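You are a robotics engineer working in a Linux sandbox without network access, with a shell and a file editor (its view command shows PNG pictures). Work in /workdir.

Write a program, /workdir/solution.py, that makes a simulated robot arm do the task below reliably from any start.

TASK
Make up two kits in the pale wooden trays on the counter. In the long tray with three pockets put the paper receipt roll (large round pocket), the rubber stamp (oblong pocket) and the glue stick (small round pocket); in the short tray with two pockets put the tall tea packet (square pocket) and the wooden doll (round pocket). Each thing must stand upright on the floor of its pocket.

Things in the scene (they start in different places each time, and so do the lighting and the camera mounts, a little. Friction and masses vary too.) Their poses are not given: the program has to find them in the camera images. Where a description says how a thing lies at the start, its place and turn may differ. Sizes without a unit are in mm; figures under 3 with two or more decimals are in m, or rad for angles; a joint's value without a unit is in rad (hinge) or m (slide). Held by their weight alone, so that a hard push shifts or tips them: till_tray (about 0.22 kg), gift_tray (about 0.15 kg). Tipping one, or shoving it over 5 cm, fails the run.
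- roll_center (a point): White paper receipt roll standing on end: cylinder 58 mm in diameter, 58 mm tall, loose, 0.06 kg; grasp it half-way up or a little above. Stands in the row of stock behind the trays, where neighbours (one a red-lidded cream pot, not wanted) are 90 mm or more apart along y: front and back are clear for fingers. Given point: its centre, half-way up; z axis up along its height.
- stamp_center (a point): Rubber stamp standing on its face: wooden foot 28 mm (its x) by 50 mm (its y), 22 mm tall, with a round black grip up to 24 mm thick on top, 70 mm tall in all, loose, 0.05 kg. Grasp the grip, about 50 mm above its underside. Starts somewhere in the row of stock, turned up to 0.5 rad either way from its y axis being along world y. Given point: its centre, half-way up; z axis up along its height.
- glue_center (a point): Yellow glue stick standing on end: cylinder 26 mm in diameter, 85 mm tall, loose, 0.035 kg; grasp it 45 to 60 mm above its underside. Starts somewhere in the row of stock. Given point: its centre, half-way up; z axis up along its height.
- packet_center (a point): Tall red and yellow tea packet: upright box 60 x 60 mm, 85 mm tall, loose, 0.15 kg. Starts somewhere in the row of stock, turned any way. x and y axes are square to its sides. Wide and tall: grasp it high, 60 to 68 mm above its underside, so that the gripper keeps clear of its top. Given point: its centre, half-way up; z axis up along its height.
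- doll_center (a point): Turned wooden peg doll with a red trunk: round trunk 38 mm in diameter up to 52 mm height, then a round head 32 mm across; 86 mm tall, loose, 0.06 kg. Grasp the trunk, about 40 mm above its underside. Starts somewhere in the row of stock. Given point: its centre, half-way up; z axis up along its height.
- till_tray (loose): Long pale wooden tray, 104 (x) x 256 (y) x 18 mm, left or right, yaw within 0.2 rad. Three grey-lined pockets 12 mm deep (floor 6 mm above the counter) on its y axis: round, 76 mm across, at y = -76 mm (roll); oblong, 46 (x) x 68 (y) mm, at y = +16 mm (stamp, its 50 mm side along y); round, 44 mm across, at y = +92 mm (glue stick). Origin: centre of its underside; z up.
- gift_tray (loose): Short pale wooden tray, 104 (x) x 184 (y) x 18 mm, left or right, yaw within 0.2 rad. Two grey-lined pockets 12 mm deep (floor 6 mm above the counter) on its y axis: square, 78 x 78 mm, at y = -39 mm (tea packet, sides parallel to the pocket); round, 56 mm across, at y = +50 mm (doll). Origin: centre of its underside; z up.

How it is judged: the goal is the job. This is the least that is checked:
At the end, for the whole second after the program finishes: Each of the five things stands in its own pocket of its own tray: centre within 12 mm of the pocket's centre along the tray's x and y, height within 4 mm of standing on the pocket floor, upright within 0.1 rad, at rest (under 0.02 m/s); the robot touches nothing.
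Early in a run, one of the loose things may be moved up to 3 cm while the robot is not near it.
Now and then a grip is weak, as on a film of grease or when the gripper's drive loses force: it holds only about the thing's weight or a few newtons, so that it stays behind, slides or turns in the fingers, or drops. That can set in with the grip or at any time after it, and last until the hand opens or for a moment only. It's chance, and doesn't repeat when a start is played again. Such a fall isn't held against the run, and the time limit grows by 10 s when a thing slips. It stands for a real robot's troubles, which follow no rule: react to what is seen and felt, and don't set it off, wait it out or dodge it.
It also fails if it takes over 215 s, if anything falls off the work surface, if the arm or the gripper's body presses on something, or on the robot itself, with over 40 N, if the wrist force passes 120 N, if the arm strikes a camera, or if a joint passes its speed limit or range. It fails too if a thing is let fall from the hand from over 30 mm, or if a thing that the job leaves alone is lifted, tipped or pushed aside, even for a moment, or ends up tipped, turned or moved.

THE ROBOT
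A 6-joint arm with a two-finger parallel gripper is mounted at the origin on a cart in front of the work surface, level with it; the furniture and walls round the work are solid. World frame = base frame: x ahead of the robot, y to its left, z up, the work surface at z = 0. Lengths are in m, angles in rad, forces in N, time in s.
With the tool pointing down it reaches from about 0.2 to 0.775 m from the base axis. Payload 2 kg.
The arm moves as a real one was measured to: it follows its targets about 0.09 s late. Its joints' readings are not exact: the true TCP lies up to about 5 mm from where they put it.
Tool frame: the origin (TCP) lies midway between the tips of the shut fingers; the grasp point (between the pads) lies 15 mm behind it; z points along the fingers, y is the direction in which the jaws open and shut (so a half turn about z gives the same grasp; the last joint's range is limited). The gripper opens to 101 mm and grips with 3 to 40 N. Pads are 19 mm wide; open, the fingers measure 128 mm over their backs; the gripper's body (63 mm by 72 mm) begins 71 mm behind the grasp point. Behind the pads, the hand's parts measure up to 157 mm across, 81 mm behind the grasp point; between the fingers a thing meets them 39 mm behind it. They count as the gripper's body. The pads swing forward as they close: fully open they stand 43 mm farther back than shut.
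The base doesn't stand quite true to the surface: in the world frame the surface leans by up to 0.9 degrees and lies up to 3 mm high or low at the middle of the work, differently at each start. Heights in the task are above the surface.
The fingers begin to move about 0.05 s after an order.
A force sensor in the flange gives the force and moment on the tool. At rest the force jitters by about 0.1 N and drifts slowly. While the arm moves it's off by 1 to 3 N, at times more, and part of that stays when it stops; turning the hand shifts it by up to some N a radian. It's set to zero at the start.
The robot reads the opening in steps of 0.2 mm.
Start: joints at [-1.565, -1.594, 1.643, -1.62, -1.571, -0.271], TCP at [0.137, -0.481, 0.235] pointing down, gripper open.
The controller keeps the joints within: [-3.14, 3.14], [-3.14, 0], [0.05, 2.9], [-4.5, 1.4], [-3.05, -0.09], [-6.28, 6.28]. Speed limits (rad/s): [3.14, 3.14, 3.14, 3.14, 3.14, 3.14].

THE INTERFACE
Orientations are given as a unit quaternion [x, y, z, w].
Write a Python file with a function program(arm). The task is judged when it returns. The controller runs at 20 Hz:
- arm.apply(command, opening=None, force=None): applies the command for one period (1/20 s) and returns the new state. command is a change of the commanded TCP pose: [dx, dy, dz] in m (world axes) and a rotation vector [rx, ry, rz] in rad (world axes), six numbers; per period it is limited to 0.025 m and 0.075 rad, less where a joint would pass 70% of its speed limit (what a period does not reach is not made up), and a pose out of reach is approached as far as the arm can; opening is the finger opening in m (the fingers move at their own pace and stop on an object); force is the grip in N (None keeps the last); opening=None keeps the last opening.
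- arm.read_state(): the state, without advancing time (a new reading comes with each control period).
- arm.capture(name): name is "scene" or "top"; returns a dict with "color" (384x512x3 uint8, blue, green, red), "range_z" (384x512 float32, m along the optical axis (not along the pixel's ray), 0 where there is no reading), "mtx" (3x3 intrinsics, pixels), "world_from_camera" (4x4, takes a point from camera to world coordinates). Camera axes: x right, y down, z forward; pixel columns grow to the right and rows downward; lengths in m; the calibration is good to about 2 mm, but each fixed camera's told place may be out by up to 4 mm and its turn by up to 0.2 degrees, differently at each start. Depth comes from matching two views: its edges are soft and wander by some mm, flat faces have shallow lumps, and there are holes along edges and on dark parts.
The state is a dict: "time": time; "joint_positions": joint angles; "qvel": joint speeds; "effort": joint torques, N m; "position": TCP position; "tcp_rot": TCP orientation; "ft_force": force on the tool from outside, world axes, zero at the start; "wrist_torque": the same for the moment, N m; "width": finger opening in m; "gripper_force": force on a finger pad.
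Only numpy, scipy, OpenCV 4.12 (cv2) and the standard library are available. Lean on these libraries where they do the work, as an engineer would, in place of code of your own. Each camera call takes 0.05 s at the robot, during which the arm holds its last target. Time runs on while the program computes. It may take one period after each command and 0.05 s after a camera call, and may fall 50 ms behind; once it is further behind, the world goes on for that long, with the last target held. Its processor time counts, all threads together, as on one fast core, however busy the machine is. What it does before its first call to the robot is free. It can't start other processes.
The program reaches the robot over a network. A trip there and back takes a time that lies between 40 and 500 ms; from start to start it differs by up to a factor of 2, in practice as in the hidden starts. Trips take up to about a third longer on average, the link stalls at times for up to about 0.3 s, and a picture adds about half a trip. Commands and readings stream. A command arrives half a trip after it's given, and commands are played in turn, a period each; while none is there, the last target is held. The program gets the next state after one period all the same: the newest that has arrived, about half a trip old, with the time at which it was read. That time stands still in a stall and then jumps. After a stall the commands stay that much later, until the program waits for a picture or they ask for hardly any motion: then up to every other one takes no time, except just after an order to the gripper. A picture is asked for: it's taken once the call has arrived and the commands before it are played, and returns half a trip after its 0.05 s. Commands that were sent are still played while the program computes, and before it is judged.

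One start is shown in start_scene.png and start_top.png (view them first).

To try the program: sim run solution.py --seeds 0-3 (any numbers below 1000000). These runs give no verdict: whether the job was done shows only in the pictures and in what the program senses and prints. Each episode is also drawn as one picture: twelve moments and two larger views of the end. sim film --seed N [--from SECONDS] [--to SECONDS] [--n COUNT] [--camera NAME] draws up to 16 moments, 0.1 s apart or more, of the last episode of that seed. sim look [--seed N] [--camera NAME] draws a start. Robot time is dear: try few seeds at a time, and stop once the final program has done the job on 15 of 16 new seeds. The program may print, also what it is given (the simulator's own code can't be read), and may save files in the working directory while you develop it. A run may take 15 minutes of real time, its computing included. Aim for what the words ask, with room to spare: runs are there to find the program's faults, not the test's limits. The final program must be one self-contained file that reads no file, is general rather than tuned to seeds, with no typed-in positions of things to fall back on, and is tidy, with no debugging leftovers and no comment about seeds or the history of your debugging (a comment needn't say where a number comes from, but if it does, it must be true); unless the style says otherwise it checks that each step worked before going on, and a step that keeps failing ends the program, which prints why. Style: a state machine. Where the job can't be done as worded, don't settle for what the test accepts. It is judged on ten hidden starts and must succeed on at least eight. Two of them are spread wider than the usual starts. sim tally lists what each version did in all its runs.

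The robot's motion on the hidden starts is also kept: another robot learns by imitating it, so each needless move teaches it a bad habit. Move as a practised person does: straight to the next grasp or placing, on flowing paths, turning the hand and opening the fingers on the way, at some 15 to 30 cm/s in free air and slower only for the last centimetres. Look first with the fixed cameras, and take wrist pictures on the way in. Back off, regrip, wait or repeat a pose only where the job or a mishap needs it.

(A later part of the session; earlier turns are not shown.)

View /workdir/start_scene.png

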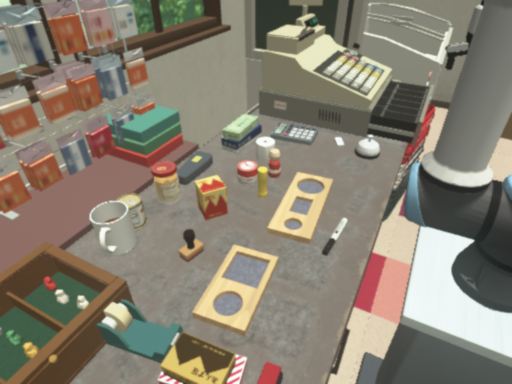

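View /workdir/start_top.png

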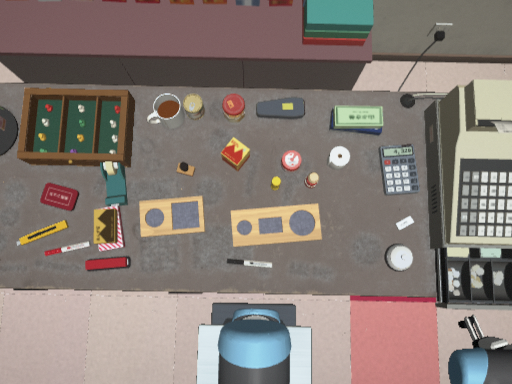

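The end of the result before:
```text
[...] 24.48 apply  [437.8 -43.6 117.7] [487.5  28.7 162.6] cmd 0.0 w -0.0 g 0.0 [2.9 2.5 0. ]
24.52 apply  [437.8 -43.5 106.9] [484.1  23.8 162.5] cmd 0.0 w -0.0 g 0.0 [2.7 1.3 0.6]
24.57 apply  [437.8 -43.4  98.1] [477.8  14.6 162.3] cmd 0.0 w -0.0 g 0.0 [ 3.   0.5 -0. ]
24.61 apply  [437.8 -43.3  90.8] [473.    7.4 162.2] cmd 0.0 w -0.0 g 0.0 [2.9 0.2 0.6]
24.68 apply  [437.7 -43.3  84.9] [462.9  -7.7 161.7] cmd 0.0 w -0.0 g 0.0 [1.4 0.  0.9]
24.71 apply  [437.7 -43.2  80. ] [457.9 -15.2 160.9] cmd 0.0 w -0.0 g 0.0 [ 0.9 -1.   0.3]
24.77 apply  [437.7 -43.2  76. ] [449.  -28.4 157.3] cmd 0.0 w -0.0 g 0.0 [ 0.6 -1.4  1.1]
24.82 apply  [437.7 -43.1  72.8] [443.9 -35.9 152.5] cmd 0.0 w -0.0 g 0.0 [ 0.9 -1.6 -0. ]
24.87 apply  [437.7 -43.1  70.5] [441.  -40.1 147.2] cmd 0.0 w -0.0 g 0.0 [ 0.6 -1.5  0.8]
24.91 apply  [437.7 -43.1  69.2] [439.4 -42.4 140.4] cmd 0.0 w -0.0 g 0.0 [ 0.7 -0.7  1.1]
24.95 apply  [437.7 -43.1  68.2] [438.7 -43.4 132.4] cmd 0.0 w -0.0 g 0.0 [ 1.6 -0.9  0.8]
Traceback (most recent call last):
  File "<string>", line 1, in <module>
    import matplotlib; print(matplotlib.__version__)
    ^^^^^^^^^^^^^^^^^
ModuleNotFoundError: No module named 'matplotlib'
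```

```bash
cd /workdir; cat >> dv.py <<'E'
class Replay:
    "Serves recorded pictures in order"
    def __init__(s,f):
        s.log=pickle.load(open(f,'rb')); s.pics=[e for e in s.log if e[0]=='pic']; s.i=0; s.s=s.log[0][1]
    def read_state(s): return s.s
    def capture(s,n):
        while s.pics[s.i][2]!=n: s.i+=1
        e=s.pics[s.i]; s.i+=1; s.s=e[1]; return e[3]
def crop(im,view,p,r,k):
    u,v=view.project(p)[0].round().astype(int)
    im=cv2.copyMakeBorder(im,r*k,r*k,r*k,r*k,0)
    return im[v*k:(v+2*r)*k,u*k:(u+2*r)*k]
E
cat > t2.py <<'E'
from dv import *
a=Replay('data/r26572300.pkl');robot=Robot(a);w=World(robot)
sc=[e for e in a.pics if e[2]=='scene']
ims=[]
for i in (1,2,4,5,6,9,11,14,17,18,19,20):
    e=sc[i];robot.state=e[1];robot.target=robot.reading();v=View(w.cameras['scene'],e[3]);k=4
    im=cv2.resize(e[3]['color'],None,fx=k,fy=k,interpolation=cv2.INTER_CUBIC)
    im=(255*(im/255.)**.7).astype('uint8')
    for part in hand_parts(round(robot.width/MM)):
        cv2.polylines(im,[cv2.convexHull(((v.project(moved(robot.tool,part))[0]+.5)*k).astype(np.int32))],True,(0,255,0),1)
    ims.append(crop(im,v,robot.tool[:3,3]+.03*UP,55,k))
cv2.imwrite('pics/z.png',np.vstack([np.hstack(ims[i:i+4]) for i in (0,4,8)]))
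tp=[e for e in a.pics if e[2]=='top']
cv2.imwrite('pics/z2.png',np.vstack([np.hstack([tp[i][3]['color'] for i in j]) for j in ((1,4,5),(12,17,20))]))
E
python3 t2.py
```

View /workdir/pics/z.png

View /workdir/pics/z2.png

```text
till tray 0.961701280289978 [ 0.4444 -0.059 ] 0.07312721389200133
gift tray 0.9525383390770013 [0.3722 0.2163] 0.0068690130180519724
packet 0.8701724802543988 [0.6373 0.2147] -0.6481066644644311
roll 0.80278349148861 [0.5511 0.2464] 0.13628497436167902
doll 0.6984894021705137 [ 0.5728 -0.189 ] -0.2930158363424664
glue 0.8788934984408794 [ 0.613  -0.0175] 0.2758158473940032
stamp 0.8447250054273729 [0.5369 0.0987] -0.03781378927490865
align [-6.4914 -1.8719  0.0001] [0.    0.    0.001]
```

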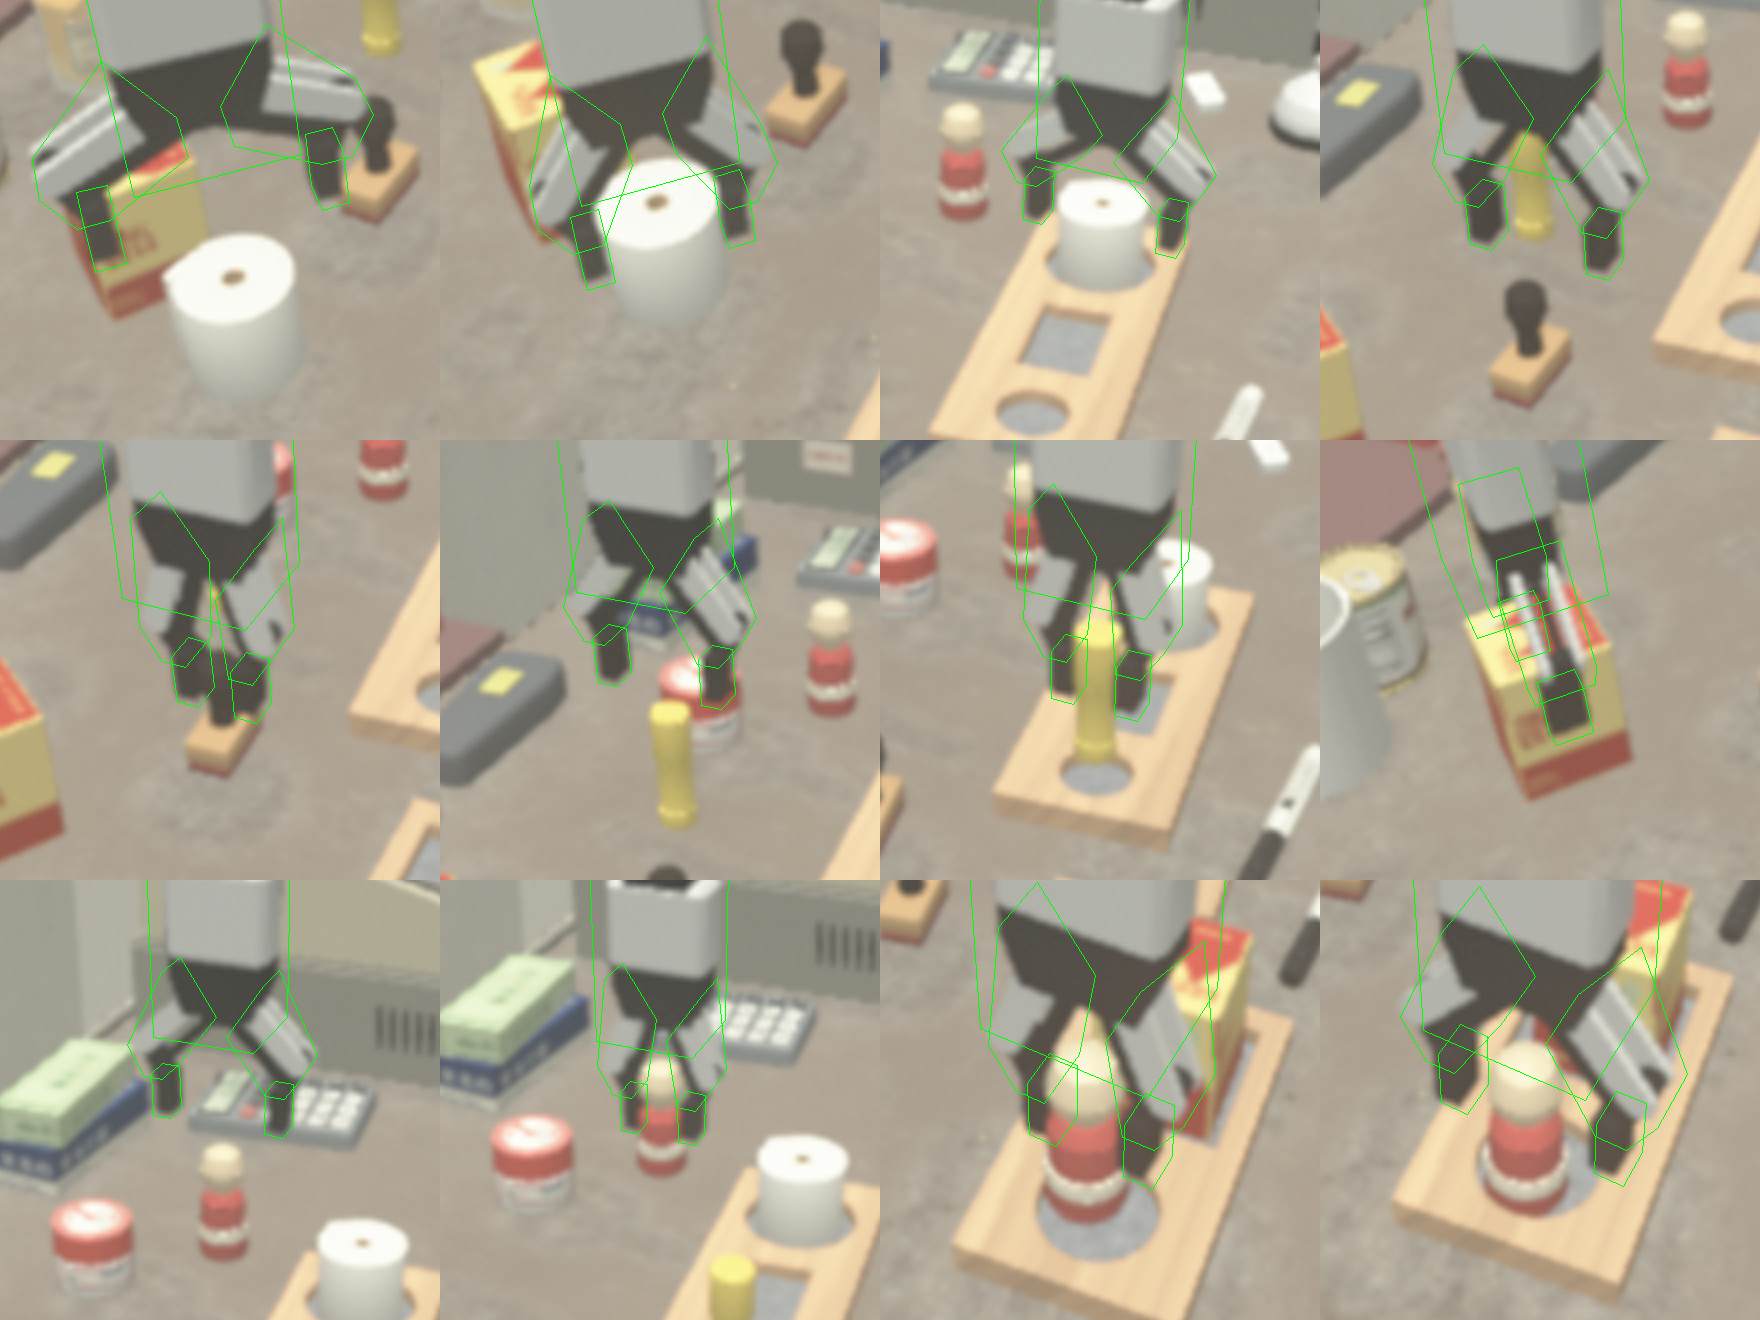

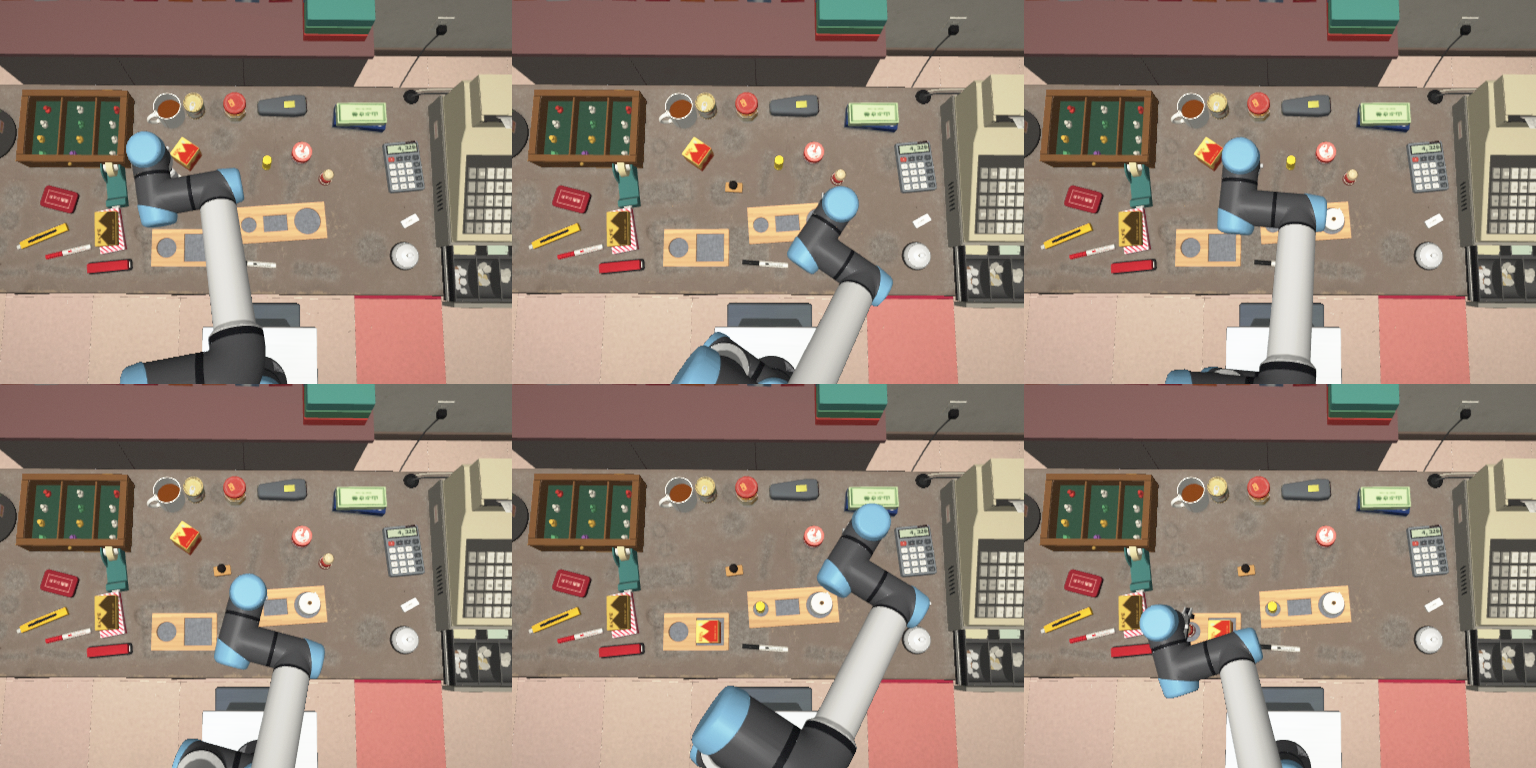

